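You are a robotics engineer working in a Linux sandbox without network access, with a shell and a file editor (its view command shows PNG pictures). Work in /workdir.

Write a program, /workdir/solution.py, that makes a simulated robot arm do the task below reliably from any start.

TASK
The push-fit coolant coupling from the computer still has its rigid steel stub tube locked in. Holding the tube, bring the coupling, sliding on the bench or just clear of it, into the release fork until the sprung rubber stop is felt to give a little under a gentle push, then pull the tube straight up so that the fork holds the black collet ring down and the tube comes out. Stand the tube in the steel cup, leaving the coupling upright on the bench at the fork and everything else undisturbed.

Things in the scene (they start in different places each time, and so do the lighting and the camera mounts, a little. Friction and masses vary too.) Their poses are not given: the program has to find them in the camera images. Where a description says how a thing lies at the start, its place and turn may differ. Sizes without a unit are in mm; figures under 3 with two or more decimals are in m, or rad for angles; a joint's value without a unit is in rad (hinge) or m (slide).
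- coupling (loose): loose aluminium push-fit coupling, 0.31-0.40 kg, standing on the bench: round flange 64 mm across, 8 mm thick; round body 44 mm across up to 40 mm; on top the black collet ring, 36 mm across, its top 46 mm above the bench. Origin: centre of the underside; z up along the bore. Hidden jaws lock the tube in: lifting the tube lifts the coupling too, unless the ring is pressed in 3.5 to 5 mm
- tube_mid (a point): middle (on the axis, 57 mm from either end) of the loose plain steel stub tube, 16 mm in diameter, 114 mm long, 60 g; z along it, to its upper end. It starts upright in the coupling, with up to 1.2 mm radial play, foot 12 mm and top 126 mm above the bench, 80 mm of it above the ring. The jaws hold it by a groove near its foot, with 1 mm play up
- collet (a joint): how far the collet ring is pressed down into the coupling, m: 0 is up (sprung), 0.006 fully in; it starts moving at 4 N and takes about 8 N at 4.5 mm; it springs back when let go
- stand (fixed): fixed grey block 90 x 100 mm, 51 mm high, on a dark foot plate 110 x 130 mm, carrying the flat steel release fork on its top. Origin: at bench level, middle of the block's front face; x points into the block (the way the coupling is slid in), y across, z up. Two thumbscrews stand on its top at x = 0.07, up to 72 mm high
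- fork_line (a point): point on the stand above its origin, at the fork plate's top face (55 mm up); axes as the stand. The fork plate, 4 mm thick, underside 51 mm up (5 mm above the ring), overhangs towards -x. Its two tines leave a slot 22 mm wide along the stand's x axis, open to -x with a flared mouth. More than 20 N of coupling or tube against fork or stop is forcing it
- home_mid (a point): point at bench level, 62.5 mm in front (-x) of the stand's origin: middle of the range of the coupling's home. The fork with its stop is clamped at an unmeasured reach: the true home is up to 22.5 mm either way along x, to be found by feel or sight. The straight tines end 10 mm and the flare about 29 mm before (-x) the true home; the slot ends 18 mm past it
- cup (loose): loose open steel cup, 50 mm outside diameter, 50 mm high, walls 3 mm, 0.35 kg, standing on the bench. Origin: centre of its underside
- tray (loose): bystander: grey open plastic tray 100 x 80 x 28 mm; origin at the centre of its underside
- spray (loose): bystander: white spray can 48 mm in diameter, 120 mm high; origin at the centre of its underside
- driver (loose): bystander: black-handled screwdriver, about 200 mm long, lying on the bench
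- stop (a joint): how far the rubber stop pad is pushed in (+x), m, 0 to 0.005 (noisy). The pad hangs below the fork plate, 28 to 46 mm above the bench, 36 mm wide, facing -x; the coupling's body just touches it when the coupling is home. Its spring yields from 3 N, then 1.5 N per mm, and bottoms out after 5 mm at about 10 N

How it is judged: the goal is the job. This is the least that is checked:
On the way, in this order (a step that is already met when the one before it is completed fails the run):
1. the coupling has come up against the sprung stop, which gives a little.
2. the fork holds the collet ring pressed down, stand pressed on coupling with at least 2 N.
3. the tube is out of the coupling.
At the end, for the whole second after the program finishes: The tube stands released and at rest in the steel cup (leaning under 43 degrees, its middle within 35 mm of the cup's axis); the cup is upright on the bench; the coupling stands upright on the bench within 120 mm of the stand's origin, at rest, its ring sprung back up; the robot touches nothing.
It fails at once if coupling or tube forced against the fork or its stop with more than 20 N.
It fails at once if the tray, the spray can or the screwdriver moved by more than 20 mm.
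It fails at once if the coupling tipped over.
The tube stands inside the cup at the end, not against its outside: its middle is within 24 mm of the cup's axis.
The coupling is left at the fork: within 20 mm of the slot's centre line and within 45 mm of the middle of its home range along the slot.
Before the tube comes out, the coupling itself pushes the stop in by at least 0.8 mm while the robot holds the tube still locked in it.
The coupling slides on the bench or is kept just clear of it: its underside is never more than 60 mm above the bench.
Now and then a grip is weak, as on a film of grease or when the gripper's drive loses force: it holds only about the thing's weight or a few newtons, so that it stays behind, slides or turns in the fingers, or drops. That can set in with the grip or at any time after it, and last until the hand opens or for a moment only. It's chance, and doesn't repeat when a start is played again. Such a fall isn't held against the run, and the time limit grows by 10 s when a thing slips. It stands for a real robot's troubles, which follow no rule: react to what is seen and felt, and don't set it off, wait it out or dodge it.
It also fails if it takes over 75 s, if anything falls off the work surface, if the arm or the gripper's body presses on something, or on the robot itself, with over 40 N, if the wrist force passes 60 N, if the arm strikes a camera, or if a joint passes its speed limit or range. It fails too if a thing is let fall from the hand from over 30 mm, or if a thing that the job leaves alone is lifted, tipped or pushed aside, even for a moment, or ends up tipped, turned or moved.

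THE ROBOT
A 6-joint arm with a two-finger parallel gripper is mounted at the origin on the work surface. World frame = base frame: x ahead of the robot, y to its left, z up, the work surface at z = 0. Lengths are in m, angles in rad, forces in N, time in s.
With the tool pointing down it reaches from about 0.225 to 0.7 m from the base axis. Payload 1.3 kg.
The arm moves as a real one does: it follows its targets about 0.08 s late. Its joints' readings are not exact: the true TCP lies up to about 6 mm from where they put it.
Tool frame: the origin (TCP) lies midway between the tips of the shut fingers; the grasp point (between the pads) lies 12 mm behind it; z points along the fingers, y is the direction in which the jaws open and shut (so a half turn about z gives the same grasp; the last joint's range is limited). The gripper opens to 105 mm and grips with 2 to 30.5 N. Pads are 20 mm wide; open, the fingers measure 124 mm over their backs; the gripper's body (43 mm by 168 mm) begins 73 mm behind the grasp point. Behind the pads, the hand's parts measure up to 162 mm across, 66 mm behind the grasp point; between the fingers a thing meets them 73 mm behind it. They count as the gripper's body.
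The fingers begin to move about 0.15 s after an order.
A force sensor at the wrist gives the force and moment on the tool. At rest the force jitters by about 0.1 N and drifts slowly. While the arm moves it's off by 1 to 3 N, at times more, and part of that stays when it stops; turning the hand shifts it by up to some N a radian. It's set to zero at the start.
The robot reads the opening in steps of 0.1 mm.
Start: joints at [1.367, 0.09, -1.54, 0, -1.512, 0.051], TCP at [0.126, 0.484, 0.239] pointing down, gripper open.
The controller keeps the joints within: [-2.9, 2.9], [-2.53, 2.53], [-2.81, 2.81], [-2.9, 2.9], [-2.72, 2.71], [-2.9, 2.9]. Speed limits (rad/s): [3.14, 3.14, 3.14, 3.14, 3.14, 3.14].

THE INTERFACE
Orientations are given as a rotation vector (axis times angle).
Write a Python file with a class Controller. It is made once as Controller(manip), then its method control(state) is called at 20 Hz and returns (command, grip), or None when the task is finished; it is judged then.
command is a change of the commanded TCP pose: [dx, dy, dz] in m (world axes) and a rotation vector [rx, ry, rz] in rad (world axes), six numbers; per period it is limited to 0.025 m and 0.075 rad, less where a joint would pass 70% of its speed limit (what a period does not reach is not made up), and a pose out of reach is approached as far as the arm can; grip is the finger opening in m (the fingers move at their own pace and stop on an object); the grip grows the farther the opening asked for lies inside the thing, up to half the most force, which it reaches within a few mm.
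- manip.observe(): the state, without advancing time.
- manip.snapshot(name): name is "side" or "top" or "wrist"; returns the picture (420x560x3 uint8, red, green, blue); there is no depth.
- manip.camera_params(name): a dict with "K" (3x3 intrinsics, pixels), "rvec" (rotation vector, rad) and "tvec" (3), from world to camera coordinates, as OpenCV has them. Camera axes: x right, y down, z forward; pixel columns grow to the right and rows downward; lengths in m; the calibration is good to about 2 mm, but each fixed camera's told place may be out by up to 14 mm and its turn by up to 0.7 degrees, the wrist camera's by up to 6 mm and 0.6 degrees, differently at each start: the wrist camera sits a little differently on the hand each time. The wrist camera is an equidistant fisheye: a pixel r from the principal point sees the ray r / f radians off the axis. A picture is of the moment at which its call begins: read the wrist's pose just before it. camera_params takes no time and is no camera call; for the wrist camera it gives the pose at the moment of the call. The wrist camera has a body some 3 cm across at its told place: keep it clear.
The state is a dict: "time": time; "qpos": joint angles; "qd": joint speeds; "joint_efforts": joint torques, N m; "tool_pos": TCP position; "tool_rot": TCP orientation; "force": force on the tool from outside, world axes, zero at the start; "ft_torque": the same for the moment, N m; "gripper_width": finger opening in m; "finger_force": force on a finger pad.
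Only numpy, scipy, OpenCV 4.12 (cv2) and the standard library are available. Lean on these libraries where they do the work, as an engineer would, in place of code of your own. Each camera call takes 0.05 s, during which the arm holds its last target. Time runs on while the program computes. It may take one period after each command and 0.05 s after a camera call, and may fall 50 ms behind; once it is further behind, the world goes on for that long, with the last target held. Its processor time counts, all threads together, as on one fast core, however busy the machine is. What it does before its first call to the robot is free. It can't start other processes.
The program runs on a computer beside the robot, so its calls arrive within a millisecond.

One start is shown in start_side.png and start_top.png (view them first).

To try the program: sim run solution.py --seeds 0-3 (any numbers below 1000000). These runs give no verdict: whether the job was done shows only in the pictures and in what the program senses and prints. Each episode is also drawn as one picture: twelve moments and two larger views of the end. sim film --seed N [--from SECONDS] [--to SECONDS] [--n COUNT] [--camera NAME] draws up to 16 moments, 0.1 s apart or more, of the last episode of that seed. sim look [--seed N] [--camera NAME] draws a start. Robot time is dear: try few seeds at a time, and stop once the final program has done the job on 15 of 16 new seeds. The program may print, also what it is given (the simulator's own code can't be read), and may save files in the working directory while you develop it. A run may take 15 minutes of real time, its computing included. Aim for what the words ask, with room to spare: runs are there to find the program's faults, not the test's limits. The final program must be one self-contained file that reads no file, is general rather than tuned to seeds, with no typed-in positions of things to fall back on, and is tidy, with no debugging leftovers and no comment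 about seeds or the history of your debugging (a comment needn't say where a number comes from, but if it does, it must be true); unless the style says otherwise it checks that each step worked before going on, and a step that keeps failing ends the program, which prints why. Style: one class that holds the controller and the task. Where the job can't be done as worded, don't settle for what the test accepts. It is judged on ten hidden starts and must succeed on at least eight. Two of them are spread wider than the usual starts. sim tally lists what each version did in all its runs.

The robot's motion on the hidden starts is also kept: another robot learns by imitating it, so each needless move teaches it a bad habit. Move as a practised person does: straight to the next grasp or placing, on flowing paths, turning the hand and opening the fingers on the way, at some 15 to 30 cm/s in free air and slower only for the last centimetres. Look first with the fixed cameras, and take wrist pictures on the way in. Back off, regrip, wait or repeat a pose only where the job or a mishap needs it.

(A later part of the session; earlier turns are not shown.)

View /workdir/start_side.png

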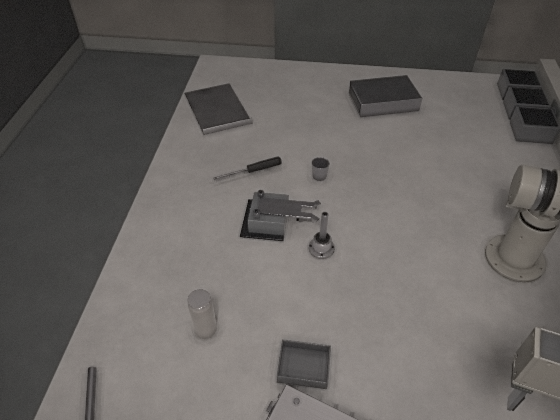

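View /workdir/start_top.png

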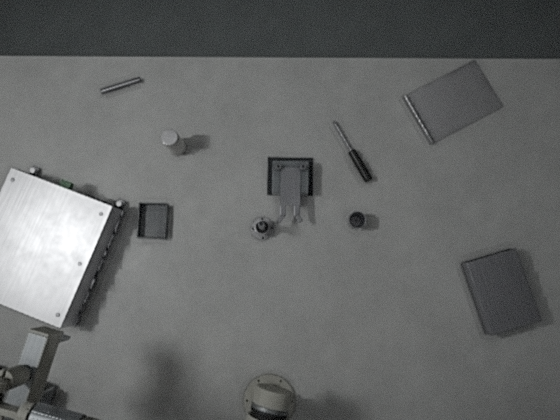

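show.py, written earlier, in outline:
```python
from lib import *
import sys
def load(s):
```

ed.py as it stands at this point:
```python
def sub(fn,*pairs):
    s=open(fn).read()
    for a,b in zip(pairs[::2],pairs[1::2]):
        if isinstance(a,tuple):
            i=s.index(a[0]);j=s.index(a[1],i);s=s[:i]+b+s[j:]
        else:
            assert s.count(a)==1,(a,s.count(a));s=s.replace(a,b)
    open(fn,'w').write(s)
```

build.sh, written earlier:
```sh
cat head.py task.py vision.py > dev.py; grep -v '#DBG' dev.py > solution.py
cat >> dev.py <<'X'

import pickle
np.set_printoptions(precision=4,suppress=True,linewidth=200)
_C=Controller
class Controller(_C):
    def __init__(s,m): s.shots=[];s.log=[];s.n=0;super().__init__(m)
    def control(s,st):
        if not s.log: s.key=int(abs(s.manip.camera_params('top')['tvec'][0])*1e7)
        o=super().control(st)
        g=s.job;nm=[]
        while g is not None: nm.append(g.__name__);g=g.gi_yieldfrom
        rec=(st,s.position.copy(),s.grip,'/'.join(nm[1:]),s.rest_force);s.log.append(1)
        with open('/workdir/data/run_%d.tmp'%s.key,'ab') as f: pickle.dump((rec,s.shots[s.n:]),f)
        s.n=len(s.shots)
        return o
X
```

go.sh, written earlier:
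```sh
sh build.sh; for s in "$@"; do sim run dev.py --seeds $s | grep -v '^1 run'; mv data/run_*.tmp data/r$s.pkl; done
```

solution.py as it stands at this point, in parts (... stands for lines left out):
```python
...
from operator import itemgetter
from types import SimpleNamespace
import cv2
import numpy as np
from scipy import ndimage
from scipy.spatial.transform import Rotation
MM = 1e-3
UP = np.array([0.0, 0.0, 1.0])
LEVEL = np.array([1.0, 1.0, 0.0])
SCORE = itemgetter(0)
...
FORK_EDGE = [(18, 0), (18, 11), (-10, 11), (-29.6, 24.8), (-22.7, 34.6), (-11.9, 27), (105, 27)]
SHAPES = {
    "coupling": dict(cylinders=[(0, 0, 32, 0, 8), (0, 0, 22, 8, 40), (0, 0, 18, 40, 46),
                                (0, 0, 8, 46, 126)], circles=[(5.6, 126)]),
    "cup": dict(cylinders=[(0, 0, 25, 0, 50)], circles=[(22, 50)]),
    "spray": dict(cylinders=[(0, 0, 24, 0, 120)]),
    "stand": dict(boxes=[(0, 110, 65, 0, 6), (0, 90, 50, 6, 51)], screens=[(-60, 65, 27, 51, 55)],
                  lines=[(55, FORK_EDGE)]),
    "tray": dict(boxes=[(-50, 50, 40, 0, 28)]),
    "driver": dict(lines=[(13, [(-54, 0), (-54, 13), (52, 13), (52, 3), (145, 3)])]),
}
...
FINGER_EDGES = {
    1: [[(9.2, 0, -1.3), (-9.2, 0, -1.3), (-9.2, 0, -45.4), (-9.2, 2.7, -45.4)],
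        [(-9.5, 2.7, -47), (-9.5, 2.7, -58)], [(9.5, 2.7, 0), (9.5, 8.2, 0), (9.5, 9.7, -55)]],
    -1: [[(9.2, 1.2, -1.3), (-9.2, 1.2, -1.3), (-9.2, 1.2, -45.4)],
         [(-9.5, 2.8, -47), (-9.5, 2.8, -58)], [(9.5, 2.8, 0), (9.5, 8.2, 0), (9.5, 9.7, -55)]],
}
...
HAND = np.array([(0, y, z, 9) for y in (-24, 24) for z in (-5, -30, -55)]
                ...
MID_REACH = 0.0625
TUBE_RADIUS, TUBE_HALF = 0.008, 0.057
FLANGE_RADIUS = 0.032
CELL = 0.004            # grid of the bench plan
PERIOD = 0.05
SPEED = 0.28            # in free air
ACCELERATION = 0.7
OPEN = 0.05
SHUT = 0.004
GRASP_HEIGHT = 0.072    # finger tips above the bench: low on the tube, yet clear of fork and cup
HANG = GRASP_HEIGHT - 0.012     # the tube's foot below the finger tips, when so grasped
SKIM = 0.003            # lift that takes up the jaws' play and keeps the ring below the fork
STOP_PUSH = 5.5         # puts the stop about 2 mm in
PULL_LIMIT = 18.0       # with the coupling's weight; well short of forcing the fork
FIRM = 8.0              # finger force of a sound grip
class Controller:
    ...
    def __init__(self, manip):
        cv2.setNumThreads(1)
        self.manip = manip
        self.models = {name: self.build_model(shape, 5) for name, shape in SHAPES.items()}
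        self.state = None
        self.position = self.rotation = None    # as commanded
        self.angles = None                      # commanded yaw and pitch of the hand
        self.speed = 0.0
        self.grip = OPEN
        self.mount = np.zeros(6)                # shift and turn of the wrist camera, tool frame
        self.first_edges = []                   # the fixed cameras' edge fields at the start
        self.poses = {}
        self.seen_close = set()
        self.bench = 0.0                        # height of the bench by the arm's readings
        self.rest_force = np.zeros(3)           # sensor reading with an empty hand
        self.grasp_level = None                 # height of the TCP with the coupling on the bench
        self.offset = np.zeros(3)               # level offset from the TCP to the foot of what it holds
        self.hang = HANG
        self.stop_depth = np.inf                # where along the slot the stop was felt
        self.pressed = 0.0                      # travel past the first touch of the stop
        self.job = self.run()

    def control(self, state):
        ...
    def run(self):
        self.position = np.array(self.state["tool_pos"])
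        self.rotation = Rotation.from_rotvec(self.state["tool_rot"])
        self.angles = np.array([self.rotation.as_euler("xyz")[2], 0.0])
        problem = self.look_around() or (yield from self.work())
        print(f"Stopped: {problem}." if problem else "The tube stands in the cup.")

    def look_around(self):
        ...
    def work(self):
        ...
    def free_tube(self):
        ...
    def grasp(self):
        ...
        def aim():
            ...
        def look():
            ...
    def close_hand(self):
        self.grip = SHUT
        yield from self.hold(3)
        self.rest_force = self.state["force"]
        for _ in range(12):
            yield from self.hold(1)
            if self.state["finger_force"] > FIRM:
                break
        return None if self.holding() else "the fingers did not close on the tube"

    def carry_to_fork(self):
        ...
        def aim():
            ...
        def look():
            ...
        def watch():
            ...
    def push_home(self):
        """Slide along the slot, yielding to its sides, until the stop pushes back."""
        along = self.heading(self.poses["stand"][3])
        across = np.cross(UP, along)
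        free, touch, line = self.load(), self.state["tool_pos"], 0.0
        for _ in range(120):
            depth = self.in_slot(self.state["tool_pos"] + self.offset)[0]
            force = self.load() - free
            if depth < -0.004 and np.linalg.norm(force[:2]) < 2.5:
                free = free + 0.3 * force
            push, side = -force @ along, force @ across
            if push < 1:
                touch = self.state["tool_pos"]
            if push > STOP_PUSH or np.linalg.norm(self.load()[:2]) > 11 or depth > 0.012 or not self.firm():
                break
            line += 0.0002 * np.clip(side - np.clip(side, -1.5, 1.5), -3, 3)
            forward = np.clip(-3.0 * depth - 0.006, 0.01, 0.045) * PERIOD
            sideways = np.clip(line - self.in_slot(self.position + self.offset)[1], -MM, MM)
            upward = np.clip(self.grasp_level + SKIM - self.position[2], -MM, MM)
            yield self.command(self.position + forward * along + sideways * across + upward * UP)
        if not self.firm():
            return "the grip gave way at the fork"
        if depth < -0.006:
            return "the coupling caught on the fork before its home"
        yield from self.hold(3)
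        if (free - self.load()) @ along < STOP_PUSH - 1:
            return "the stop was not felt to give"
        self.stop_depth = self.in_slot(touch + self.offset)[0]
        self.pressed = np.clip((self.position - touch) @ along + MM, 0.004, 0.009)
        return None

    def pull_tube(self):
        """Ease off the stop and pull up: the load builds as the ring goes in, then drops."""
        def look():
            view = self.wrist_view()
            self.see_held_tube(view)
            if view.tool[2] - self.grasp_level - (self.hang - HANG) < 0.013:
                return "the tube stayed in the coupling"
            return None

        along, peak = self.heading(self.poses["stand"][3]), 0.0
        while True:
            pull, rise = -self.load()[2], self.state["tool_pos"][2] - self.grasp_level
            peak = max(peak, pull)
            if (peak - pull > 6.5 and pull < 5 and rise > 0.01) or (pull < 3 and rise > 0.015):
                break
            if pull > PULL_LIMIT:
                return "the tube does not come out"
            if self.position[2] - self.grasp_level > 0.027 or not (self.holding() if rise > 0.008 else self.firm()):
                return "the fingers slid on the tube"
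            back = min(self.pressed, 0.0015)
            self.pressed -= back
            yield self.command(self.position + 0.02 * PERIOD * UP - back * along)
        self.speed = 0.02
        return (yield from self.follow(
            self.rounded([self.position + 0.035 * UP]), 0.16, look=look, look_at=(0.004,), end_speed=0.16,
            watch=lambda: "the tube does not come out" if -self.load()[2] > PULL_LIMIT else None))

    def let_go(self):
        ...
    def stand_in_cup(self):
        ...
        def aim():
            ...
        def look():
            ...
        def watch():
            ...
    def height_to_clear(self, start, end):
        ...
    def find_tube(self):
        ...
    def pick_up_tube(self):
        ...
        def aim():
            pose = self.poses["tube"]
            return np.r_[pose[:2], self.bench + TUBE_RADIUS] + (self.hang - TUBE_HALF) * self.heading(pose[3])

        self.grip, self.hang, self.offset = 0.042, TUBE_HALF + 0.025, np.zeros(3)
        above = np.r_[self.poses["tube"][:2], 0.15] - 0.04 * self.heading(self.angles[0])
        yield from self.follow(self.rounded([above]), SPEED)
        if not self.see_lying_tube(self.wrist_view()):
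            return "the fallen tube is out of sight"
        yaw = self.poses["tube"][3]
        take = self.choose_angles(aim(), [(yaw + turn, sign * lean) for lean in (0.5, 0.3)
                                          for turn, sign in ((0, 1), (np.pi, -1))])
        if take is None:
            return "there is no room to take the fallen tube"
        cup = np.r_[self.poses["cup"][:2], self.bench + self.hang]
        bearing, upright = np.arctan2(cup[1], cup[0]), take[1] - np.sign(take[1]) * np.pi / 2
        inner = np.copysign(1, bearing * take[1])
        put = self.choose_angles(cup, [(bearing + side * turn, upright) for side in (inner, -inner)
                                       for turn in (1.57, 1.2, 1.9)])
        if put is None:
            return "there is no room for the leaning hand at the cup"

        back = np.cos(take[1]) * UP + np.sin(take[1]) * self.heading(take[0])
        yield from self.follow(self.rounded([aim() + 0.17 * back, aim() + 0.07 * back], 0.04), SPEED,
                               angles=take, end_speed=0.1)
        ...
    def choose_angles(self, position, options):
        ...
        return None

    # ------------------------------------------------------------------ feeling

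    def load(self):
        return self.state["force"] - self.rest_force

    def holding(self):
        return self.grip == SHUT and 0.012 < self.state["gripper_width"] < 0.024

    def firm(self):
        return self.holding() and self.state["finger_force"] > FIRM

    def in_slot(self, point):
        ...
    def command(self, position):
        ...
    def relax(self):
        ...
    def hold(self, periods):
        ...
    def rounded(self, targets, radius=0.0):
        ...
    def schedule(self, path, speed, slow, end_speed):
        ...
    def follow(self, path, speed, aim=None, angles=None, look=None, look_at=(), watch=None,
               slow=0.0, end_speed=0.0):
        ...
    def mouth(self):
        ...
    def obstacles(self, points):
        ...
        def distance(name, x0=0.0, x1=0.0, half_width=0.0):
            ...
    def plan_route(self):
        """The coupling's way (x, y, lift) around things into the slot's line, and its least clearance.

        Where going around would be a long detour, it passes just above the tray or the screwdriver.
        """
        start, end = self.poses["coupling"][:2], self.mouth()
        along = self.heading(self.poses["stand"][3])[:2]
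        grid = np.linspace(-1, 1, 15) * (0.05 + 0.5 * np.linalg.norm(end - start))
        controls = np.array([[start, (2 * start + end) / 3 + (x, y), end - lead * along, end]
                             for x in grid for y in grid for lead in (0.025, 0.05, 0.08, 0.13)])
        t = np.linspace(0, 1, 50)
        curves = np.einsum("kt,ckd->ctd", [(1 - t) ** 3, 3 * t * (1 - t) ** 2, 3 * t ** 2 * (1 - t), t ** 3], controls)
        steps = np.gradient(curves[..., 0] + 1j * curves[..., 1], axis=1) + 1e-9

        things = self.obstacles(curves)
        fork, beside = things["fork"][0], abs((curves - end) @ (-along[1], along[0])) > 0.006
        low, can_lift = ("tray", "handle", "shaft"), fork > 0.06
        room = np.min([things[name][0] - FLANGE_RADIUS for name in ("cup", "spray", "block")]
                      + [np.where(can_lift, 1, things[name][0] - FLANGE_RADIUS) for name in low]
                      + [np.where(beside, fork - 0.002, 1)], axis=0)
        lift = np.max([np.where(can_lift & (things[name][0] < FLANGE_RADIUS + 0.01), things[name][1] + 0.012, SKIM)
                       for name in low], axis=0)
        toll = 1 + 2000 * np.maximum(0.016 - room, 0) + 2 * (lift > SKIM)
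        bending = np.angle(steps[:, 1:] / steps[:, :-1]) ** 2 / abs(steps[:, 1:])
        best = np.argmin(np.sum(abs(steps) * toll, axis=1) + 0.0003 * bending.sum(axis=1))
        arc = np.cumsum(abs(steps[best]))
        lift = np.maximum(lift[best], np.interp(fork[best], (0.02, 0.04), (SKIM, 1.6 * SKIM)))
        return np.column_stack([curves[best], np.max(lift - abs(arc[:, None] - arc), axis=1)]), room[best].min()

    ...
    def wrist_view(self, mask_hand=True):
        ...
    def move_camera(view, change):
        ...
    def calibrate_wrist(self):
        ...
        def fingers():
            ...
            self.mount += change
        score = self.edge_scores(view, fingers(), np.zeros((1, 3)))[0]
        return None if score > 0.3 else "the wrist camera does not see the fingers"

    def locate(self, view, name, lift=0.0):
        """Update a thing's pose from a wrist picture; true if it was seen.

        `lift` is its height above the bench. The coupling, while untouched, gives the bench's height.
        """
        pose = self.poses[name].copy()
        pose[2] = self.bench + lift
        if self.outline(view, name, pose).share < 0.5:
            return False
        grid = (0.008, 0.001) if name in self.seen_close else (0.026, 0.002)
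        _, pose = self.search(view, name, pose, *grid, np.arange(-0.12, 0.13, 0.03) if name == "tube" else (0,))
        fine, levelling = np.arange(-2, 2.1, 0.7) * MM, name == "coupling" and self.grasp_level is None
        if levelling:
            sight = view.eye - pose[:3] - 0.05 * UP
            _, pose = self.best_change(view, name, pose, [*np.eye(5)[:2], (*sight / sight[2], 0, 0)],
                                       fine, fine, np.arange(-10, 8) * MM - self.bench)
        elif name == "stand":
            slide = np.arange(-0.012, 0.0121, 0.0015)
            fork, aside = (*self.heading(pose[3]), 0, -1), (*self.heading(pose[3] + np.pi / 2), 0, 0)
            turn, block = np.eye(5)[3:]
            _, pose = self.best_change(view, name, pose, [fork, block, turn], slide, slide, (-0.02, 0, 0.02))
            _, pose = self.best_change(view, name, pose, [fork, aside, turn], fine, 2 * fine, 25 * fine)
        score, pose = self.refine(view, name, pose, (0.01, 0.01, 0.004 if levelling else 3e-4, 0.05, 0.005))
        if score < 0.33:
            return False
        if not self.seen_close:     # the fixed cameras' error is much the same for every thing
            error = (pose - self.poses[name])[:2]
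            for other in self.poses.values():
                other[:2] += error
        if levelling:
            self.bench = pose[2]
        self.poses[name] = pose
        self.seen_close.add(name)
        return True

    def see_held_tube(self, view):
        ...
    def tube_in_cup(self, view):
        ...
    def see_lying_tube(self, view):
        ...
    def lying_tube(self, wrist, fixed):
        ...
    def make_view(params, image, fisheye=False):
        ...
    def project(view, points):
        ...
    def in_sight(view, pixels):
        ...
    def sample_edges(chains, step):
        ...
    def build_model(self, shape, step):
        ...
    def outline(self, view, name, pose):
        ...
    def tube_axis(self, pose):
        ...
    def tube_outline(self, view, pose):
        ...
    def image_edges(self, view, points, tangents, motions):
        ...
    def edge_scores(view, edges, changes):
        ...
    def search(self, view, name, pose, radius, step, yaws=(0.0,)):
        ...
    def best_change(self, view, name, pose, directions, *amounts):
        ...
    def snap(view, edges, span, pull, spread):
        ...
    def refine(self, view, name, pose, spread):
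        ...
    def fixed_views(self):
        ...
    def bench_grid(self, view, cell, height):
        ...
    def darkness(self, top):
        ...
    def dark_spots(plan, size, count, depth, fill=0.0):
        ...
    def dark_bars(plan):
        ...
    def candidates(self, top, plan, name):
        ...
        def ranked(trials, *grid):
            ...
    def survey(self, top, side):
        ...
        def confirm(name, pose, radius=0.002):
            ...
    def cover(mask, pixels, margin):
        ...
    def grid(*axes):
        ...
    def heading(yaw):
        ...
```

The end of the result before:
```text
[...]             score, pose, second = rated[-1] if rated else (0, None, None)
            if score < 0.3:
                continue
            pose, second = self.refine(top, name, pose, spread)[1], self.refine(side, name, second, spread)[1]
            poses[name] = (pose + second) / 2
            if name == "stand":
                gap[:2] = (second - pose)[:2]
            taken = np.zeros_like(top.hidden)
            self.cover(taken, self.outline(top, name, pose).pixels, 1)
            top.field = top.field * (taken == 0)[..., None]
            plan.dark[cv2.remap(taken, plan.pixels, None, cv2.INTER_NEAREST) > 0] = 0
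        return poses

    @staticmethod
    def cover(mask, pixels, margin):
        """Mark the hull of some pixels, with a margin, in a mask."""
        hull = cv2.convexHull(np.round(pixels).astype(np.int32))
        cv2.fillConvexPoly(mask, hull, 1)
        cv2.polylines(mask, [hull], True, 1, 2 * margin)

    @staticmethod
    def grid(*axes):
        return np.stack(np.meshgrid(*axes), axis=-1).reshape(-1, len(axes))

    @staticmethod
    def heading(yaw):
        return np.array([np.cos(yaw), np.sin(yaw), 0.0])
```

```bash
cd /workdir; sh go.sh 31; python3 show.py 31 | sed -n 5,10p; python3 show.py 31 6.2 9.8
```

```text
seed 31: ran (16.7 s, 0.65 s of it while the program computed)
  peaks (forces smoothed over 0.04 s; joint_speed as a share of its limit): {'wrist_N': 12.81, 'joint_speed': 0.37}
  printed:
    stand [0.67] tray [0.8, 0.36] cup [0.67, 0.57] coupling [0.57, 0.23] driver [0.68] spray [0.5, 0.34] mount [-3.5418 -4.6262  0.3462  6.8425 -0.5293 -2.4766] 0.8920633003726294
    push 6.4 depth 5.9 touch 1.1 line 0.0 side -0.4 [ 1.9426 -0.1587 -0.    ] 9.1
    peak 11.5 rise 10.7 [ 0.6182 -3.7429 -2.815 ] 9.9
    held 0.56 0.65 [ 0.   0.  -1.5  0.   0. ]
    held 0.64 0.76 [ 0.2867 -1.536   0.7472  0.     62.5   ]
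    held 0.57 0.78 [ 0.0573 -0.3072 -3.0142  0.     12.5   ]
    floor 1.0 [0.0271 0.1014 1.4166] 14.35
    in cup 0.56
    The tube stands in the cup.
seed 31 drawn, picture: /workdir/pics/film_48_31.png
4.05 [483.7 -74.2 109.8] coup 0.62 [483.4 -75.   -6.9] driv 0.70 [ 492.1 -175.5   -6.9]
6.00 [ 505.6 -184.3  103.6] stan 0.71 [ 625.  -197.2   -6.8  197.2   52.2] coup 0.48 [ 505.6 -181.8   30.8]
6.45 [ 541.7 -218.7   92.8] stan 0.74 [ 622.8 -196.3   -6.8  185.1   54.1] coup 0.44 [ 543.4 -219.9   20. ]
6.90 [ 581.7 -203.8   68.7] stan 0.70 [ 620.3 -195.9   -6.8  170.    55.9] coup 0.41 [ 583.7 -203.9   -4.2]
10.25 [ 619.2 -193.9  109.1] tube 0.56 [ 620.9 -192.8  106.1]
12.55 [411.4 284.2 152.6] tube 0.64 [413.6 282.7 149.6] cup 0.63 [371.7 376.7  -6.9]
6.20 523.7 -211.0 103.5 | 9.8 -4.5 -1.7 | F 1.0 -1.6 -4.2 | T -0.17 -0.04 w 15.6 15.2 work/carr
6.25 528.8 -214.7 103.5 | 7.3 -1.4 -4.6 | F 1.5 -0.9 -3.8 | T -0.11 -0.06 w 15.6 15.2 work/carr
6.30 532.5 -216.5 102.9 | 7.4 -0.1 -8.1 | F 0.5 -0.9 -3.5 | T -0.07 -0.02 w 15.6 15.2 work/carr
6.35 534.9 -217.4 101.1 | 10.0 0.8 -11.6 | F 0.3 -0.1 -3.4 | T -0.01 -0.02 w 15.6 15.2 work/carr
6.40 537.5 -218.2 97.6 | 16.3 2.7 -17.2 | F -0.3 0.4 -3.1 | T -0.01 0.11 w 15.6 15.2 work/carr
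6.45 541.7 -218.7 92.8 | 17.8 5.9 -19.4 | F -1.4 0.1 -2.7 | T -0.06 0.17 w 15.6 15.2 work/carr
6.55 551.9 -217.6 80.6 | 10.1 6.5 -10.6 | F -0.2 0.2 -4.5 | T -0.07 -0.00 w 15.6 15.2 work/carr
6.60 555.6 -215.9 75.9 | 9.4 6.5 -7.2 | F -0.4 -0.3 -3.8 | T -0.03 0.01 w 15.6 15.2 work/carr
6.65 559.3 -213.6 71.5 | 9.9 6.0 -3.2 | F 0.2 -0.2 -4.5 | T -0.03 -0.08 w 15.6 15.2 work/carr
6.70 562.0 -211.2 68.7 | 12.0 5.4 -0.7 | F -0.5 0.3 -4.7 | T 0.02 0.07 w 15.6 15.2 work/carr
6.75 566.0 -209.1 67.5 | 12.9 5.0 0.4 | F -0.6 0.8 -4.9 | T 0.02 0.11 w 15.6 15.2 work/carr
6.80 571.3 -207.3 67.6 | 11.8 4.6 0.3 | F 0.2 -0.1 -4.7 | T -0.02 -0.01 w 15.6 15.2 work/carr
6.85 576.7 -205.5 68.3 | 9.0 3.8 -0.4 | F 0.0 0.0 -3.7 | T -0.00 -0.00 w 15.6 15.2 work/carr
6.90 581.7 -203.8 68.7 | 6.1 2.8 -0.8 | F 0.8 0.1 -4.3 | T 0.01 -0.06 w 15.6 15.2 work/push
7.00 586.9 -201.7 68.7 | 3.2 1.0 -0.8 | F 0.2 0.3 -3.8 | T 0.01 -0.05 w 15.6 15.2 work/push
7.05 587.6 -201.1 68.4 | 4.7 0.9 -0.5 | F -0.4 0.4 -4.3 | T 0.00 0.07 w 15.6 15.2 work/push
7.10 589.1 -200.7 68.2 | 5.4 0.9 -0.3 | F -0.2 0.2 -4.0 | T 0.01 0.04 w 15.6 15.2 work/push
7.15 591.2 -200.4 68.2 | 5.5 0.9 -0.3 | F -0.1 0.0 -4.2 | T 0.00 0.01 w 15.6 15.2 work/push
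7.20 593.5 -200.1 68.3 | 5.4 1.0 -0.4 | F 0.4 0.1 -3.4 | T 0.00 0.02 w 15.6 15.2 work/push
7.25 595.8 -199.8 68.4 | 5.3 1.0 -0.5 | F 0.2 0.3 -3.6 | T -0.00 0.01 w 15.6 15.2 work/push
7.30 598.1 -199.4 68.4 | 5.3 1.1 -0.5 | F 0.1 -0.1 -3.6 | T -0.00 0.01 w 15.6 15.2 work/push
7.35 600.3 -199.0 68.3 | 5.3 1.0 -0.4 | F 0.1 0.4 -3.6 | T -0.01 0.01 w 15.6 15.2 work/push
7.40 602.5 -198.6 68.3 | 5.2 1.0 -0.4 | F 0.2 0.4 -3.7 | T -0.01 0.01 w 15.6 15.2 work/push
7.45 604.7 -198.2 68.3 | 4.7 0.9 -0.4 | F 0.2 0.3 -3.8 | T -0.01 0.01 w 15.6 15.2 work/push
7.50 606.9 -197.8 68.2 | 4.0 0.7 -0.3 | F 0.2 0.5 -3.9 | T -0.00 -0.00 w 15.6 15.2 work/push
7.55 608.8 -197.5 68.2 | 3.3 0.7 -0.3 | F -0.0 -0.7 -3.9 | T -0.19 0.09 w 15.6 15.2 work/push
7.60 610.3 -197.5 68.2 | 2.6 0.8 -0.3 | F 0.4 -1.1 -3.9 | T -0.27 0.04 w 15.6 15.2 work/push
7.65 611.6 -197.4 68.2 | 2.1 0.8 -0.3 | F 0.6 -1.2 -3.6 | T -0.22 -0.00 w 15.6 15.2 work/push
7.70 612.6 -197.2 68.2 | 1.6 0.8 -0.3 | F 0.2 -0.9 -4.1 | T -0.22 -0.00 w 15.6 15.2 work/push
7.75 613.4 -197.1 68.2 | 1.3 0.7 -0.3 | F 0.2 -1.0 -4.0 | T -0.24 0.00 w 15.6 15.2 work/push
7.80 614.0 -196.9 68.3 | 1.2 0.6 -0.3 | F 0.4 -1.4 -3.8 | T -0.27 0.00 w 15.6 15.2 work/push
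7.85 614.5 -196.8 68.3 | 1.2 0.6 -0.3 | F 0.2 -1.3 -4.0 | T -0.29 0.01 w 15.6 15.2 work/push
7.90 615.0 -196.7 68.3 | 1.2 0.6 -0.4 | F 0.4 -1.4 -3.8 | T -0.30 0.01 w 15.6 15.2 work/push
7.95 615.5 -196.6 68.3 | 1.2 0.6 -0.4 | F 0.2 -1.6 -3.8 | T -0.32 0.02 w 15.6 15.2 work/push
8.00 616.0 -196.5 68.3 | 1.2 0.5 -0.4 | F 0.4 -1.5 -3.7 | T -0.32 0.02 w 15.6 15.2 work/push
8.05 616.5 -196.4 68.3 | 1.2 0.5 -0.4 | F 0.1 -1.3 -3.6 | T -0.33 0.01 w 15.6 15.2 work/push
8.10 617.0 -196.3 68.3 | 1.2 0.5 -0.4 | F 0.2 -1.4 -3.9 | T -0.34 0.02 w 15.6 15.2 work/push
8.15 617.5 -196.2 68.3 | 1.2 0.5 -0.4 | F -0.0 -1.6 -3.7 | T -0.35 0.02 w 15.6 15.2 work/push
8.20 618.0 -196.1 68.3 | 1.2 0.4 -0.4 | F -0.1 -1.9 -3.8 | T -0.36 0.02 w 15.6 15.2 work/push
8.25 618.5 -196.0 68.3 | 1.2 0.4 -0.4 | F -0.0 -1.7 -3.7 | T -0.37 0.02 w 15.6 15.2 work/push
8.30 619.0 -195.9 68.3 | 1.2 0.4 -0.4 | F -0.1 -1.7 -3.7 | T -0.38 0.02 w 15.6 15.2 work/push
8.35 619.5 -195.8 68.3 | 1.2 0.4 -0.4 | F -0.3 -1.9 -4.0 | T -0.41 0.08 w 15.6 15.2 work/push
8.40 619.8 -195.7 68.2 | 1.4 0.4 -0.3 | F -0.5 -2.1 -3.8 | T -0.42 0.14 w 15.6 15.2 work/push
8.45 620.2 -195.6 68.1 | 1.4 0.4 -0.2 | F -0.5 -2.0 -3.7 | T -0.40 0.14 w 15.6 15.2 work/push
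8.50 620.7 -195.5 68.1 | 1.4 0.4 -0.2 | F -0.8 -2.0 -3.6 | T -0.41 0.14 w 15.6 15.2 work/push
8.55 621.3 -195.4 68.1 | 1.4 0.4 -0.2 | F -0.8 -2.0 -3.9 | T -0.42 0.14 w 15.6 15.2 work/push
8.60 621.8 -195.3 68.1 | 1.4 0.4 -0.2 | F -0.6 -2.2 -3.5 | T -0.44 0.18 w 15.6 15.2 work/push
8.65 622.0 -195.3 68.1 | 1.6 0.4 -0.2 | F -1.9 -2.3 -3.3 | T -0.49 0.41 w 15.6 15.3 work/push
8.70 622.2 -195.2 68.1 | 1.9 0.5 -0.2 | F -2.7 -2.5 -2.6 | T -0.47 0.59 w 15.6 15.3 work/push
8.75 622.5 -195.2 68.0 | 2.1 0.5 -0.1 | F -3.5 -2.5 -2.2 | T -0.44 0.71 w 15.6 15.3 work/push
8.80 623.0 -195.1 68.0 | 2.1 0.5 -0.1 | F -4.0 -2.0 -2.3 | T -0.44 0.83 w 15.6 15.3 work/push
8.85 623.4 -195.1 68.0 | 2.2 0.5 -0.1 | F -4.4 -2.0 -1.9 | T -0.46 0.94 w 15.6 15.3 work/push
8.90 623.8 -195.0 68.0 | 2.2 0.5 -0.1 | F -5.0 -2.1 -1.5 | T -0.46 1.05 w 15.6 15.3 work/push
8.95 624.2 -194.9 68.0 | 1.9 0.5 -0.1 | F -5.3 -2.4 -1.2 | T -0.48 1.16 w 15.6 15.3 work/push
9.00 624.5 -194.8 68.0 | 1.5 0.4 -0.1 | F -5.9 -2.3 -1.2 | T -0.46 1.23 w 15.6 15.3 work/push
9.05 624.7 -194.8 67.9 | 1.4 0.4 -0.0 | F -6.1 -2.2 -0.8 | T -0.46 1.26 w 15.6 15.3 work/push
9.10 624.7 -194.8 67.9 | -0.1 0.1 1.0 | F -6.0 -2.1 -0.9 | T -0.45 1.27 w 15.6 15.3 work/pull
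9.15 624.7 -194.8 68.0 | -1.6 -0.1 2.0 | F -5.9 -2.3 -1.0 | T -0.45 1.27 w 15.6 15.3 work/pull
9.20 624.7 -194.8 67.9 | -3.1 -0.4 3.0 | F -5.7 -2.2 -0.9 | T -0.46 1.25 w 15.6 15.3 work/pull
9.25 624.2 -194.8 68.0 | -4.1 -0.7 3.9 | F -3.7 -3.8 -2.5 | T -0.78 0.87 w 15.6 15.3 work/pull
9.30 623.2 -194.8 68.3 | -4.6 -0.9 4.6 | F -1.7 -5.3 -4.4 | T -1.06 0.52 w 15.6 15.3 work/pull
9.35 622.1 -194.9 68.6 | -3.7 -0.9 5.3 | F -0.3 -5.5 -5.7 | T -1.06 0.19 w 15.6 15.2 work/pull
9.40 621.4 -194.8 69.6 | -3.0 -0.9 5.3 | F 1.4 -4.5 -4.9 | T -0.90 -0.24 w 15.6 15.2 work/pull
9.45 620.8 -194.9 70.7 | -2.3 -0.9 5.2 | F 2.5 -5.1 -9.4 | T -1.03 -0.48 w 15.6 15.2 work/pull
9.50 620.4 -194.9 71.1 | -1.9 -0.9 5.8 | F 2.5 -5.1 -10.0 | T -1.02 -0.46 w 15.6 15.2 work/pull
9.55 620.2 -194.8 71.5 | -1.8 -0.9 6.5 | F 2.7 -5.3 -10.3 | T -1.08 -0.48 w 15.6 15.2 work/pull
9.60 619.8 -194.8 71.8 | -1.4 -1.0 7.1 | F 2.8 -5.4 -10.8 | T -1.12 -0.54 w 15.6 15.3 work/pull
9.65 619.4 -194.7 72.2 | -1.0 -1.0 7.7 | F 2.7 -5.3 -11.0 | T -1.12 -0.57 w 15.6 15.3 work/pull
9.70 619.0 -194.6 72.7 | -0.6 -1.2 8.2 | F 2.6 -5.3 -11.3 | T -1.09 -0.55 w 15.6 15.3 work/pull
9.75 618.6 -194.5 73.1 | -0.2 -1.3 8.8 | F 2.6 -5.5 -11.5 | T -1.11 -0.53 w 15.6 15.3 work/pull
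9.80 618.2 -194.4 73.6 | 0.2 -1.4 9.3 | F 2.7 -5.6 -11.5 | T -1.10 -0.52 w 15.6 15.3 work/pull
```

```bash
cd /workdir; cat > t8.py <<'E'
from show import *
I=[]
for s in (31,19,4,50,7,3):
    L,S=load(s);H=[h for h in S if any(f[0]=='stand' for f in h['fits'])]
    for h in H[-3:]:
        v=view(h);n,sc,p=[f for f in h['fits'] if f[0]=='stand'][0];out=[]
        for dz in (-.003,0,.003,.006):
            ray=p[:3]+.055*UP-v.eye;q=p.copy();q[:3]+=ray/ray[2]*dz
            D=[(*C.heading(p[3]),0,-1),(*C.heading(p[3]+np.pi/2),0,0),*np.eye(5)[3:]];a=np.arange(-3,3.1,.75)*MM
            s2,q=C.best_change(v,n,q,D,a,a,np.arange(-.035,.036,.007),a);s2,q=C.refine(v,n,q,(.01,.01,3e-4,.05,.005));out.append('%.2f %s'%(s2,np.round(q[[0,1,3,4]]*1e3,1)))
        print(s,'%.2f'%sc,np.round(p*1e3,1),'|',*out)
        if s==31:
            im=cv2.resize(h['image'],None,fx=3,fy=3,interpolation=cv2.INTER_CUBIC);draw(im,C.outline(v,n,p).pixels,3);I.append(im[330:1150,900:])
mont(I,3)
E
python3 t8.py
```

View /workdir/m1.png

```text
31 0.71 [ 625.  -197.2   -6.8  197.2   52.2] | 0.64 [ 624.7 -197.   187.9   55.1] 0.71 [ 624.9 -197.2  197.2   52.4] 0.72 [ 620.8 -195.8  185.7   53.1] 0.70 [ 619.9 -194.7  183.6   51. ]
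31 0.74 [ 622.8 -196.3   -6.8  185.1   54.1] | 0.63 [ 626.8 -197.1  188.8   52.2] 0.73 [ 622.6 -196.6  190.9   54. ] 0.78 [ 620.6 -195.8  185.2   53.6] 0.71 [ 618.7 -194.9  177.5   52.9]
31 0.70 [ 620.3 -195.9   -6.8  170.    55.9] | 0.63 [ 621.9 -196.7  174.3   58.4] 0.68 [ 622.6 -196.3  179.7   54. ] 0.75 [ 619.  -196.8  191.8   55.5] 0.65 [ 618.9 -194.7  177.    52.8]
19 0.63 [ 632.9  131.2   -6.8 -719.9   72.4] | 0.62 [ 634.9  130.3 -715.3   73.6] 0.66 [ 632.8  131.1 -719.4   73.1] 0.67 [ 631.5  131.7 -715.    70.4] 0.63 [ 630.2  131.6 -703.5   68.1]
19 0.61 [ 632.5  131.    -6.8 -714.9   70.7] | 0.59 [ 634.3  130.2 -716.4   71. ] 0.59 [ 632.3  131.2 -712.6   70.8] 0.63 [ 632.2  131.2 -705.9   68.9] 0.61 [ 630.   134.  -712.4   70.5]
19 0.77 [ 632.2  129.8   -6.8 -711.5   70.1] | 0.70 [ 632.3  128.3 -706.8   71.1] 0.78 [ 631.8  130.2 -712.1   70.7] 0.75 [ 631.3  132.8 -709.6   70.8] 0.77 [ 631.9  133.5 -703.8   68.7]
4 0.66 [568.   48.6  -7.1 -42.9  55.8] | 0.58 [566.3  47.  -28.9  59.6] 0.67 [567.9  48.6 -42.9  55.8] 0.73 [566.2  49.  -41.4  55.1] 0.71 [563.9  49.9 -48.1  55.1]
4 0.56 [566.2  48.   -7.1 -39.2  58.5] | 0.47 [566.6  46.9 -24.5  61.2] 0.53 [566.4  48.2 -41.7  58. ] 0.62 [565.   48.3 -31.4  55. ] 0.64 [563.7  50.1 -53.7  54.5]
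4 0.58 [569.2  47.2  -7.  -32.3  55.2] | 0.51 [570.4  46.3 -27.1  57.3] 0.61 [569.1  47.3 -33.2  54.9] 0.74 [566.4  48.1 -33.5  54.4] 0.68 [565.3  49.6 -44.8  56.7]
50 0.61 [639.4  -6.2  -3.9 265.7  67.2] | 0.54 [641.1  -6.5 265.6  68.8] 0.60 [639.5  -6.2 266.2  67. ] 0.60 [636.6  -6.8 260.1  66.9] 0.46 [633.6  -7.5 272.2  67.4]
50 0.63 [638.4  -7.6  -3.9 268.5  74. ] | 0.62 [640.2  -7.9 268.7  73.9] 0.66 [638.1  -7.6 264.6  74.3] 0.58 [637.8  -7.3 272.4  70.7] 0.53 [635.3  -6.  239.8  69. ]
50 0.74 [638.4  -7.9  -3.8 261.8  73. ] | 0.70 [639.9  -8.9 270.1  74.6] 0.74 [639.   -7.6 260.7  72.3] 0.67 [637.6  -6.5 252.2  70.9] 0.62 [635.6  -5.8 241.1  69.7]
7 0.54 [ 492.   178.7   -6.8 -295.9   69.6] | 0.66 [ 494.2  178.5 -305.8   72.3] 0.76 [ 491.3  178.8 -329.7   72.1] 0.80 [ 489.7  178.9 -330.5   71.5] 0.73 [ 489.   178.4 -321.3   69.7]
7 0.49 [ 491.6  177.7   -6.6 -327.6   73.7] | 0.63 [ 493.7  176.1 -315.2   71.8] 0.77 [ 491.6  177.8 -332.2   71.7] 0.80 [ 490.3  178.5 -332.5   71.2] 0.71 [ 488.7  179.9 -324.9   71. ]
7 0.50 [ 494.3  175.2   -6.8 -323.1   69. ] | 0.55 [ 492.8  174.1 -310.6   72.7] 0.67 [ 491.6  175.5 -316.2   72.1] 0.74 [ 490.6  177.9 -331.4   71.2] 0.71 [ 489.6  179.4 -339.9   70. ]
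3 0.82 [577.3  59.2  -4.2 -12.8  81.2] | 0.78 [579.2  59.9 -15.6  81.5] 0.83 [577.2  59.2 -12.7  81.2] 0.74 [578.3  58.1  -0.5  79.1] 0.66 [576.8  57.8   5.6  77.6]
3 0.68 [578.7  58.2  -4.2  -0.3  80.1] | 0.62 [580.6  57.3  -3.5  80.4] 0.72 [577.6  58.6  -5.6  81.3] 0.70 [577.   59.4 -17.2  79. ] 0.57 [575.5  59.2 -15.1  78.4]
3 0.70 [579.   58.6  -4.2 -11.6  79.2] | 0.61 [582.5  56.7   0.4  77.1] 0.69 [579.   58.6 -11.4  79.1] 0.63 [577.   59.9 -18.7  77.1] 0.56 [577.2  60.2   3.2  77.4]
```

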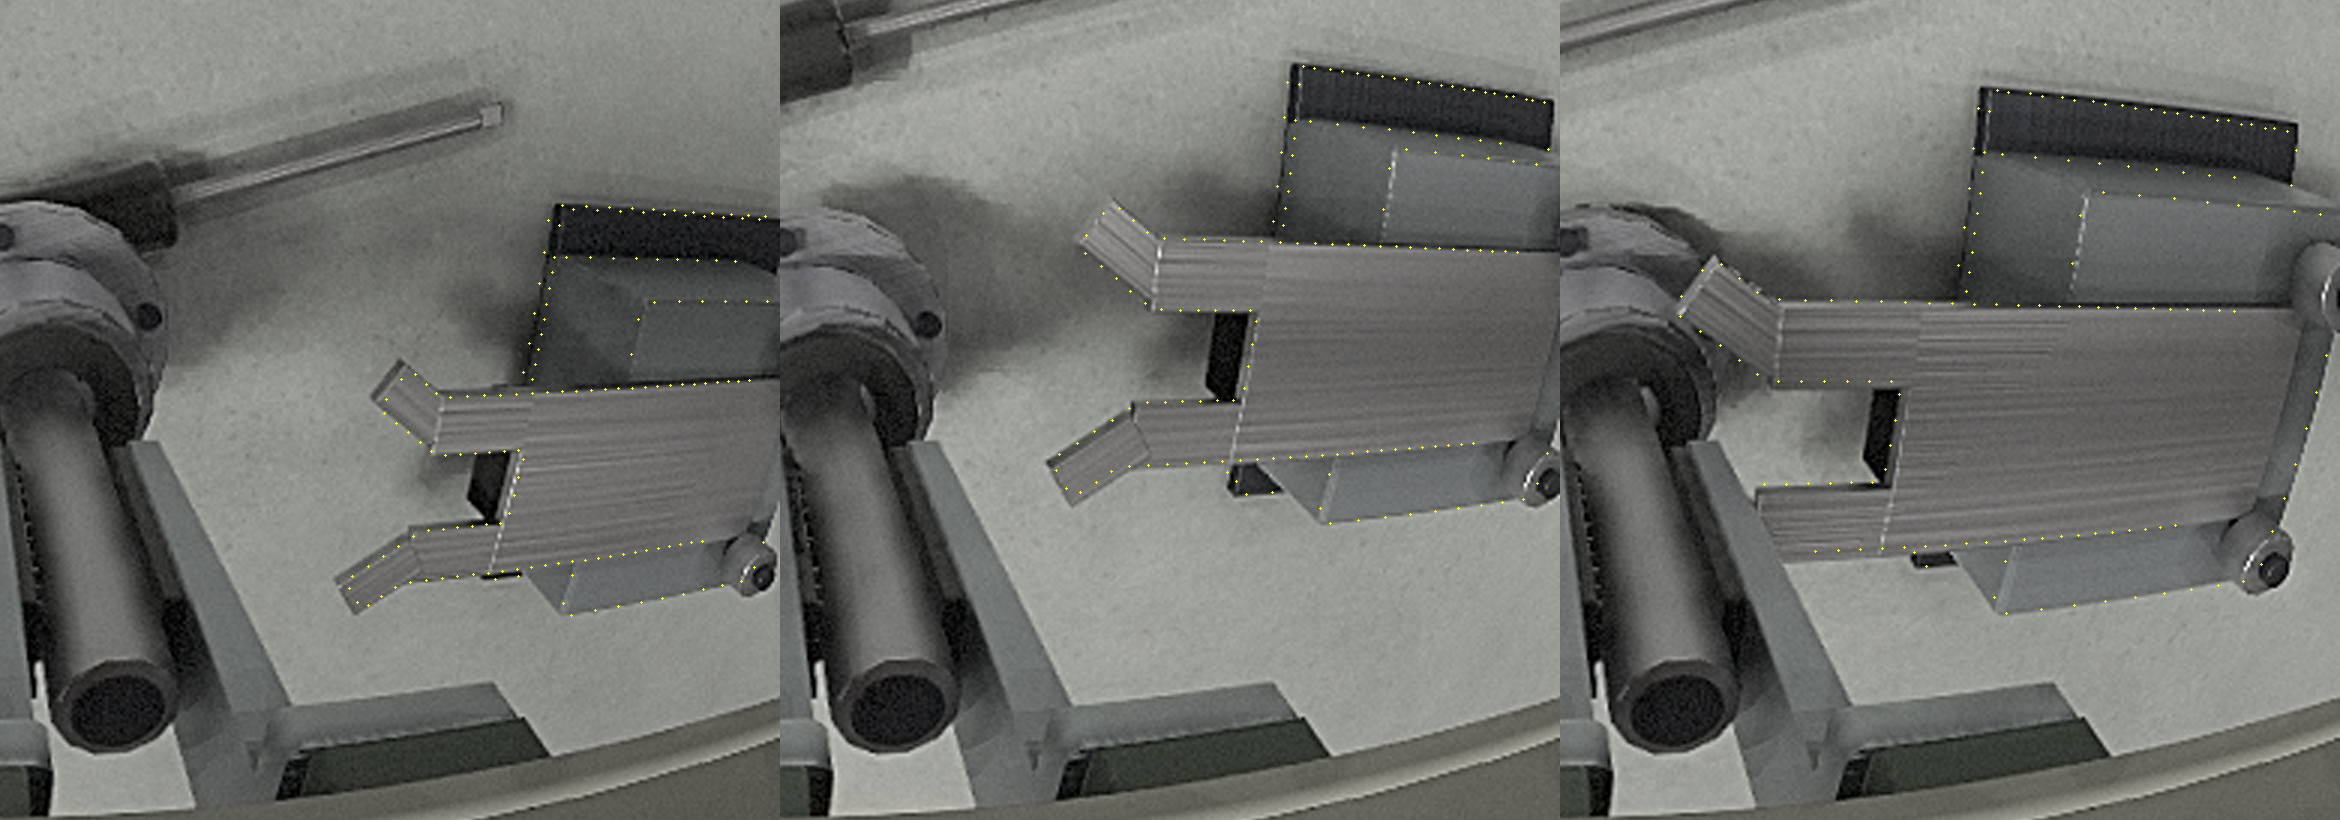

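```bash
cd /workdir; python3 - <<'E'
from ed import sub
sub('task.py',("        fine, levelling = ","        score, pose = self.refine(view, name"),'''        fine, sight = np.arange(-2.1, 2.2, 0.7) * MM, view.eye - pose[:3] - 0.05 * UP
        nearer, levelling = (*sight / sight[2], 0, 0), False
        if name == "coupling" and self.grasp_level is None:
            levelling = True
            _, pose = self.best_change(view, name, pose, [*np.eye(5)[:2], nearer],
                                       fine, fine, np.arange(-10, 8) * MM - self.bench)
        elif name == "stand":
            levelling, slide = np.linalg.norm(sight) < 0.24, np.arange(-0.012, 0.0121, 0.0015)
            fork, aside = (*self.heading(pose[3]), 0, -1), (*self.heading(pose[3] + np.pi / 2), 0, 0)
            turn, block = np.eye(5)[3:]
            _, pose = self.best_change(view, name, pose, [fork, block, turn], slide, slide, (-0.02, 0, 0.02))
            for _ in range(2):
                _, pose = self.best_change(view, name, pose, [fork, aside, turn, block, nearer], fine[1::2], fine,
                                           12 * fine, fine[1::2], 1.5 * fine[1:-1] if levelling else (0,))
''',"        `lift` is its height above the bench. The coupling, while untouched, gives the bench's height.\n","        `lift` is its height above the bench. The untouched coupling, and the stand when it is\n        near, also give the bench's height.\n",
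"        self.rest_force = np.zeros(3)           # sensor reading with an empty hand\n","        self.unloaded = None                    # the state before the hand took a load\n",
'''        self.rotation = Rotation.from_rotvec(self.state["tool_rot"])
''','''        self.rotation = Rotation.from_rotvec(self.state["tool_rot"])
        self.unloaded = self.state
''',
'''        return self.state["force"] - self.rest_force
''','''        return self.state["force"] - self.unloaded["force"]

    def give_way(self, slack):
        """A small step with a level force on the tube, read from the moment, which is the steadier signal."""
        force = np.cross(UP, self.state["ft_torque"] - self.unloaded["ft_torque"]) / SENSOR_LEVER
        size = np.linalg.norm(force)
        return force / (size + 1e-9) * 0.15 * MM * np.clip(size - slack, 0, 4)
''',
"            push, side = -force @ along, force @ across\n","            push = -force @ along\n",
"line += 0.0002 * np.clip(side - np.clip(side, -1.5, 1.5), -3, 3)","line = np.clip(line + (depth > -0.028) * self.give_way(across), -0.008, 0.008)",
"line*1e3, side)","line*1e3, self.load() @ across)",
'''            yield self.command(self.position + 0.02 * PERIOD * UP - back * along)''','''            level = sum(self.give_way(axis) * axis for axis in (along, np.cross(UP, along))[back > 0 or rise < 0.004:])
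            yield self.command(self.position + 0.02 * PERIOD * UP - back * along + level)''')
sub('task.py',("    def give_way","    def holding"),'''    def give_way(self, direction):
        """A small step that eases a level force on the tube. The wrist moment shows that force best."""
        force = np.cross(UP, self.state["ft_torque"] - self.unloaded["ft_torque"]) @ direction / SENSOR_LEVER
        return 0.2 * MM * np.sign(force) * np.clip(abs(force) - 0.6, 0, 2.5)

''',("            level = sum(self.give_way","        print(\"peak"),'''            forward = self.give_way(along) if rise > 0.004 else 0.0
            yield self.command(self.position + 0.02 * PERIOD * UP + (forward - back) * along
                               + self.give_way(across) * across)
''','''        along, peak = self.heading(self.poses["stand"][3]), 0.0
''','''        along = self.heading(self.poses["stand"][3])
        across, peak = np.cross(UP, along), 0.0
''')
s=open('task.py').read().replace('self.rest_force = self.state["force"]','self.unloaded = self.state');open('task.py','w').write(s)
sub('build.sh','s.rest_force',"s.unloaded['force']")
sub('head.py',"FIRM =","SENSOR_LEVER = 0.2      # from the wrist sensor down to the fork\nFIRM =")
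E
cat > t9.py <<'E'
from show import *
for s in (31,19,4,50,7,3,1,2,0):
    L,S=load(s);C.shots=[dict(fits=[])];C.seen_close={'stand','coupling'};C.grasp_level=None;first=True
    for h in S:
        F={f[0]:f for f in h['fits']}
        if not('stand' in F and 'coupling' in F and h['state']['gripper_width']<.02): continue
        v=view(h);t=time.process_time()
        if first: C.poses={n:F[n][2].copy() for n in F};C.bench=F['stand'][2][2];first=False
        C.grasp_level=[l[0]['tool_pos'][2] for l in L if 'grasp' in l[3] and l[0]['time']<h['t']][-1]
        C.poses['coupling']=F['coupling'][2].copy();C.locate(v,'stand');C.locate(v,'coupling',max(v.tool[2]-C.grasp_level-MM,0))
        a,b=C.shots[0]['fits'][-2:];print(s,'old %.2f %.2f new %.2f %.2f'%(F['stand'][1],F['coupling'][1],a[1],b[1]),np.round(a[2]*1e3,1),'off',np.round((b[2][:2]-v.tool[:2])*1e3,1),'%.3f'%(time.process_time()-t))
E
python3 t9.py; sh go.sh 31 130
```

```text
31 old 0.71 0.48 new 0.72 0.45 [ 624.9 -197.2   -6.7  196.9   52.6] off [1.2 1.4] 0.016
31 old 0.74 0.44 new 0.74 0.51 [ 623.4 -196.1   -4.8  193.    51.4] off [1.3 0.6] 0.023
31 old 0.70 0.41 new 0.76 0.51 [ 619.3 -197.1   -4.8  193.4   55.9] off [ 1.2 -0. ] 0.021
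19 old 0.63 0.55 new 0.69 0.59 [ 632.1  131.3   -5.4 -716.7   71.7] off [1.  0.2] 0.019
19 old 0.61 0.65 new 0.63 0.68 [ 632.3  131.1   -4.2 -707.9   69.1] off [-0.7 -0.7] 0.021
19 old 0.77 0.59 new 0.78 0.63 [ 631.2  133.1   -3.  -709.2   70.4] off [-0.4 -0.3] 0.022
4 old 0.56 0.50 new 0.60 0.57 [562.6  48.6  -4.4 -36.3  57.9] off [ 1.  -0.1] 0.019
4 old 0.58 0.50 new 0.72 0.55 [567.3  48.5  -3.8 -38.2  56.4] off [0.4 0.2] 0.022
50 old 0.61 0.55 new 0.60 0.53 [639.7  -6.4  -4.5 262.5  67.5] off [-0.6 -2.2] 0.017
50 old 0.63 0.51 new 0.65 0.53 [639.7  -7.7  -6.2 269.6  74.7] off [ 0.9 -2.1] 0.020
50 old 0.74 0.52 new 0.72 0.51 [638.8  -7.9  -4.1 262.1  72.9] off [-0.1 -0.1] 0.022
7 old 0.54 0.58 new 0.84 0.61 [ 489.7  178.4   -3.6 -322.9   71. ] off [ 0.3 -1. ] 0.018
7 old 0.49 0.45 new 0.80 0.46 [ 490.4  178.4   -3.9 -331.7   71.4] off [-0.  -0.2] 0.020
7 old 0.50 0.40 new 0.74 0.49 [ 488.5  178.6   -3.4 -329.3   73.1] off [ 0.3 -0.8] 0.021
3 old 0.82 0.52 new 0.82 0.54 [577.3  59.2  -4.1 -12.7  81.1] off [-0.  -0.6] 0.020
3 old 0.68 0.44 new 0.73 0.51 [578.6  58.8  -4.1  -8.8  80.1] off [-0.2 -2.5] 0.020
3 old 0.70 0.52 new 0.71 0.49 [579.1  58.5  -4.5 -10.7  79. ] off [-1.  -1.7] 0.022
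1 old 0.57 0.53 new 0.64 0.60 [602.1  79.8  -4.3  10.7  68. ] off [-0.6 -3.3] 0.022
1 old 0.60 0.68 new 0.70 0.66 [600.9  81.   -3.    4.7  67.9] off [ 0.2 -4.6] 0.022
2 old 0.69 0.52 new 0.78 0.49 [ 624.4   57.1   -3.8 -207.1   55.3] off [-0.3 -0.8] 0.019
2 old 0.66 0.53 new 0.76 0.52 [ 623.8   57.6   -3.8 -212.7   56.4] off [-0.5 -1. ] 0.023
0 old 0.60 0.55 new 0.77 0.51 [619.8  38.1  -4.5 106.1  45.1] off [ 0.1 -0.4] 0.020
0 old 0.66 0.55 new 0.71 0.55 [621.8  37.9  -4.7 109.2  44. ] off [-0.8  0.4] 0.023
seed 31: ran (16.37 s, 0.62 s of it while the program computed)
  peaks (forces smoothed over 0.04 s; joint_speed as a share of its limit): {'wrist_N': 10.65, 'joint_speed': 0.37}
  printed:
    stand [0.67] tray [0.8, 0.36] cup [0.67, 0.57] coupling [0.57, 0.23] driver [0.68] spray [0.5, 0.34] mount [-3.5621 -4.7398  0.3784  6.2367 -0.4936 -2.9034] 0.8891684428419232
    push 6.0 depth 4.5 touch 1.9 line -0.6 side 0.3 [ 0.9608 -0.2483 -0.    ] 8.9667
    peak 10.8 rise 13.6 [-2.0029  0.4866 -1.9231] 9.6167
    held 0.84 0.81 [ 0.0573 -0.3072  0.75    0.     12.5   ]
    held 0.81 0.85 [ -0.1147   0.6144  -0.7507   0.     -25.    ]
    held 0.85 0.78 [ -0.0573   0.3072   1.4879   0.     -12.5   ]
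    floor 2.2 [-0.8528 -0.3319  3.5276] 14.0167
    in cup 0.71
    The tube stands in the cup.
seed 31 drawn, picture: /workdir/pics/film_49_31.png
seed 130: ran (14.02 s, 0.62 s of it while the program computed)
  peaks (forces smoothed over 0.04 s; joint_speed as a share of its limit): {'wrist_N': 10.67, 'joint_speed': 0.44}
  printed:
    stand [0.7] tray [0.81, 0.46] cup [0.78, 0.61] coupling [0.6, 0.23] driver [0.73, 0.35] spray [0.47, 0.27] mount [ 2.0258 -5.507  -1.6348  2.7654  1.643   6.1313] 0.8960906981399216
    push 6.3 depth 3.7 touch 0.3 line 0.0 side 0.2 [ 0.6873 -2.454  -0.    ] 8.7167
    peak 10.5 rise 12.9 [-1.7101 -0.0894 -2.3377] 9.3667
    held 0.71 0.75 [ 0.   0.  -1.5  0.   0. ]
    held 0.66 0.72 [ -0.0827   0.6195  -1.5      0.     -25.    ]
    held 0.72 0.74 [ -0.0827   0.6195  -3.0114   0.     -25.    ]
    floor 5.1 [-0.3864  0.0152  1.381 ] 11.6667
    in cup 0.78
    The tube stands in the cup.
seed 130 drawn, picture: /workdir/pics/film_50_130.png
```

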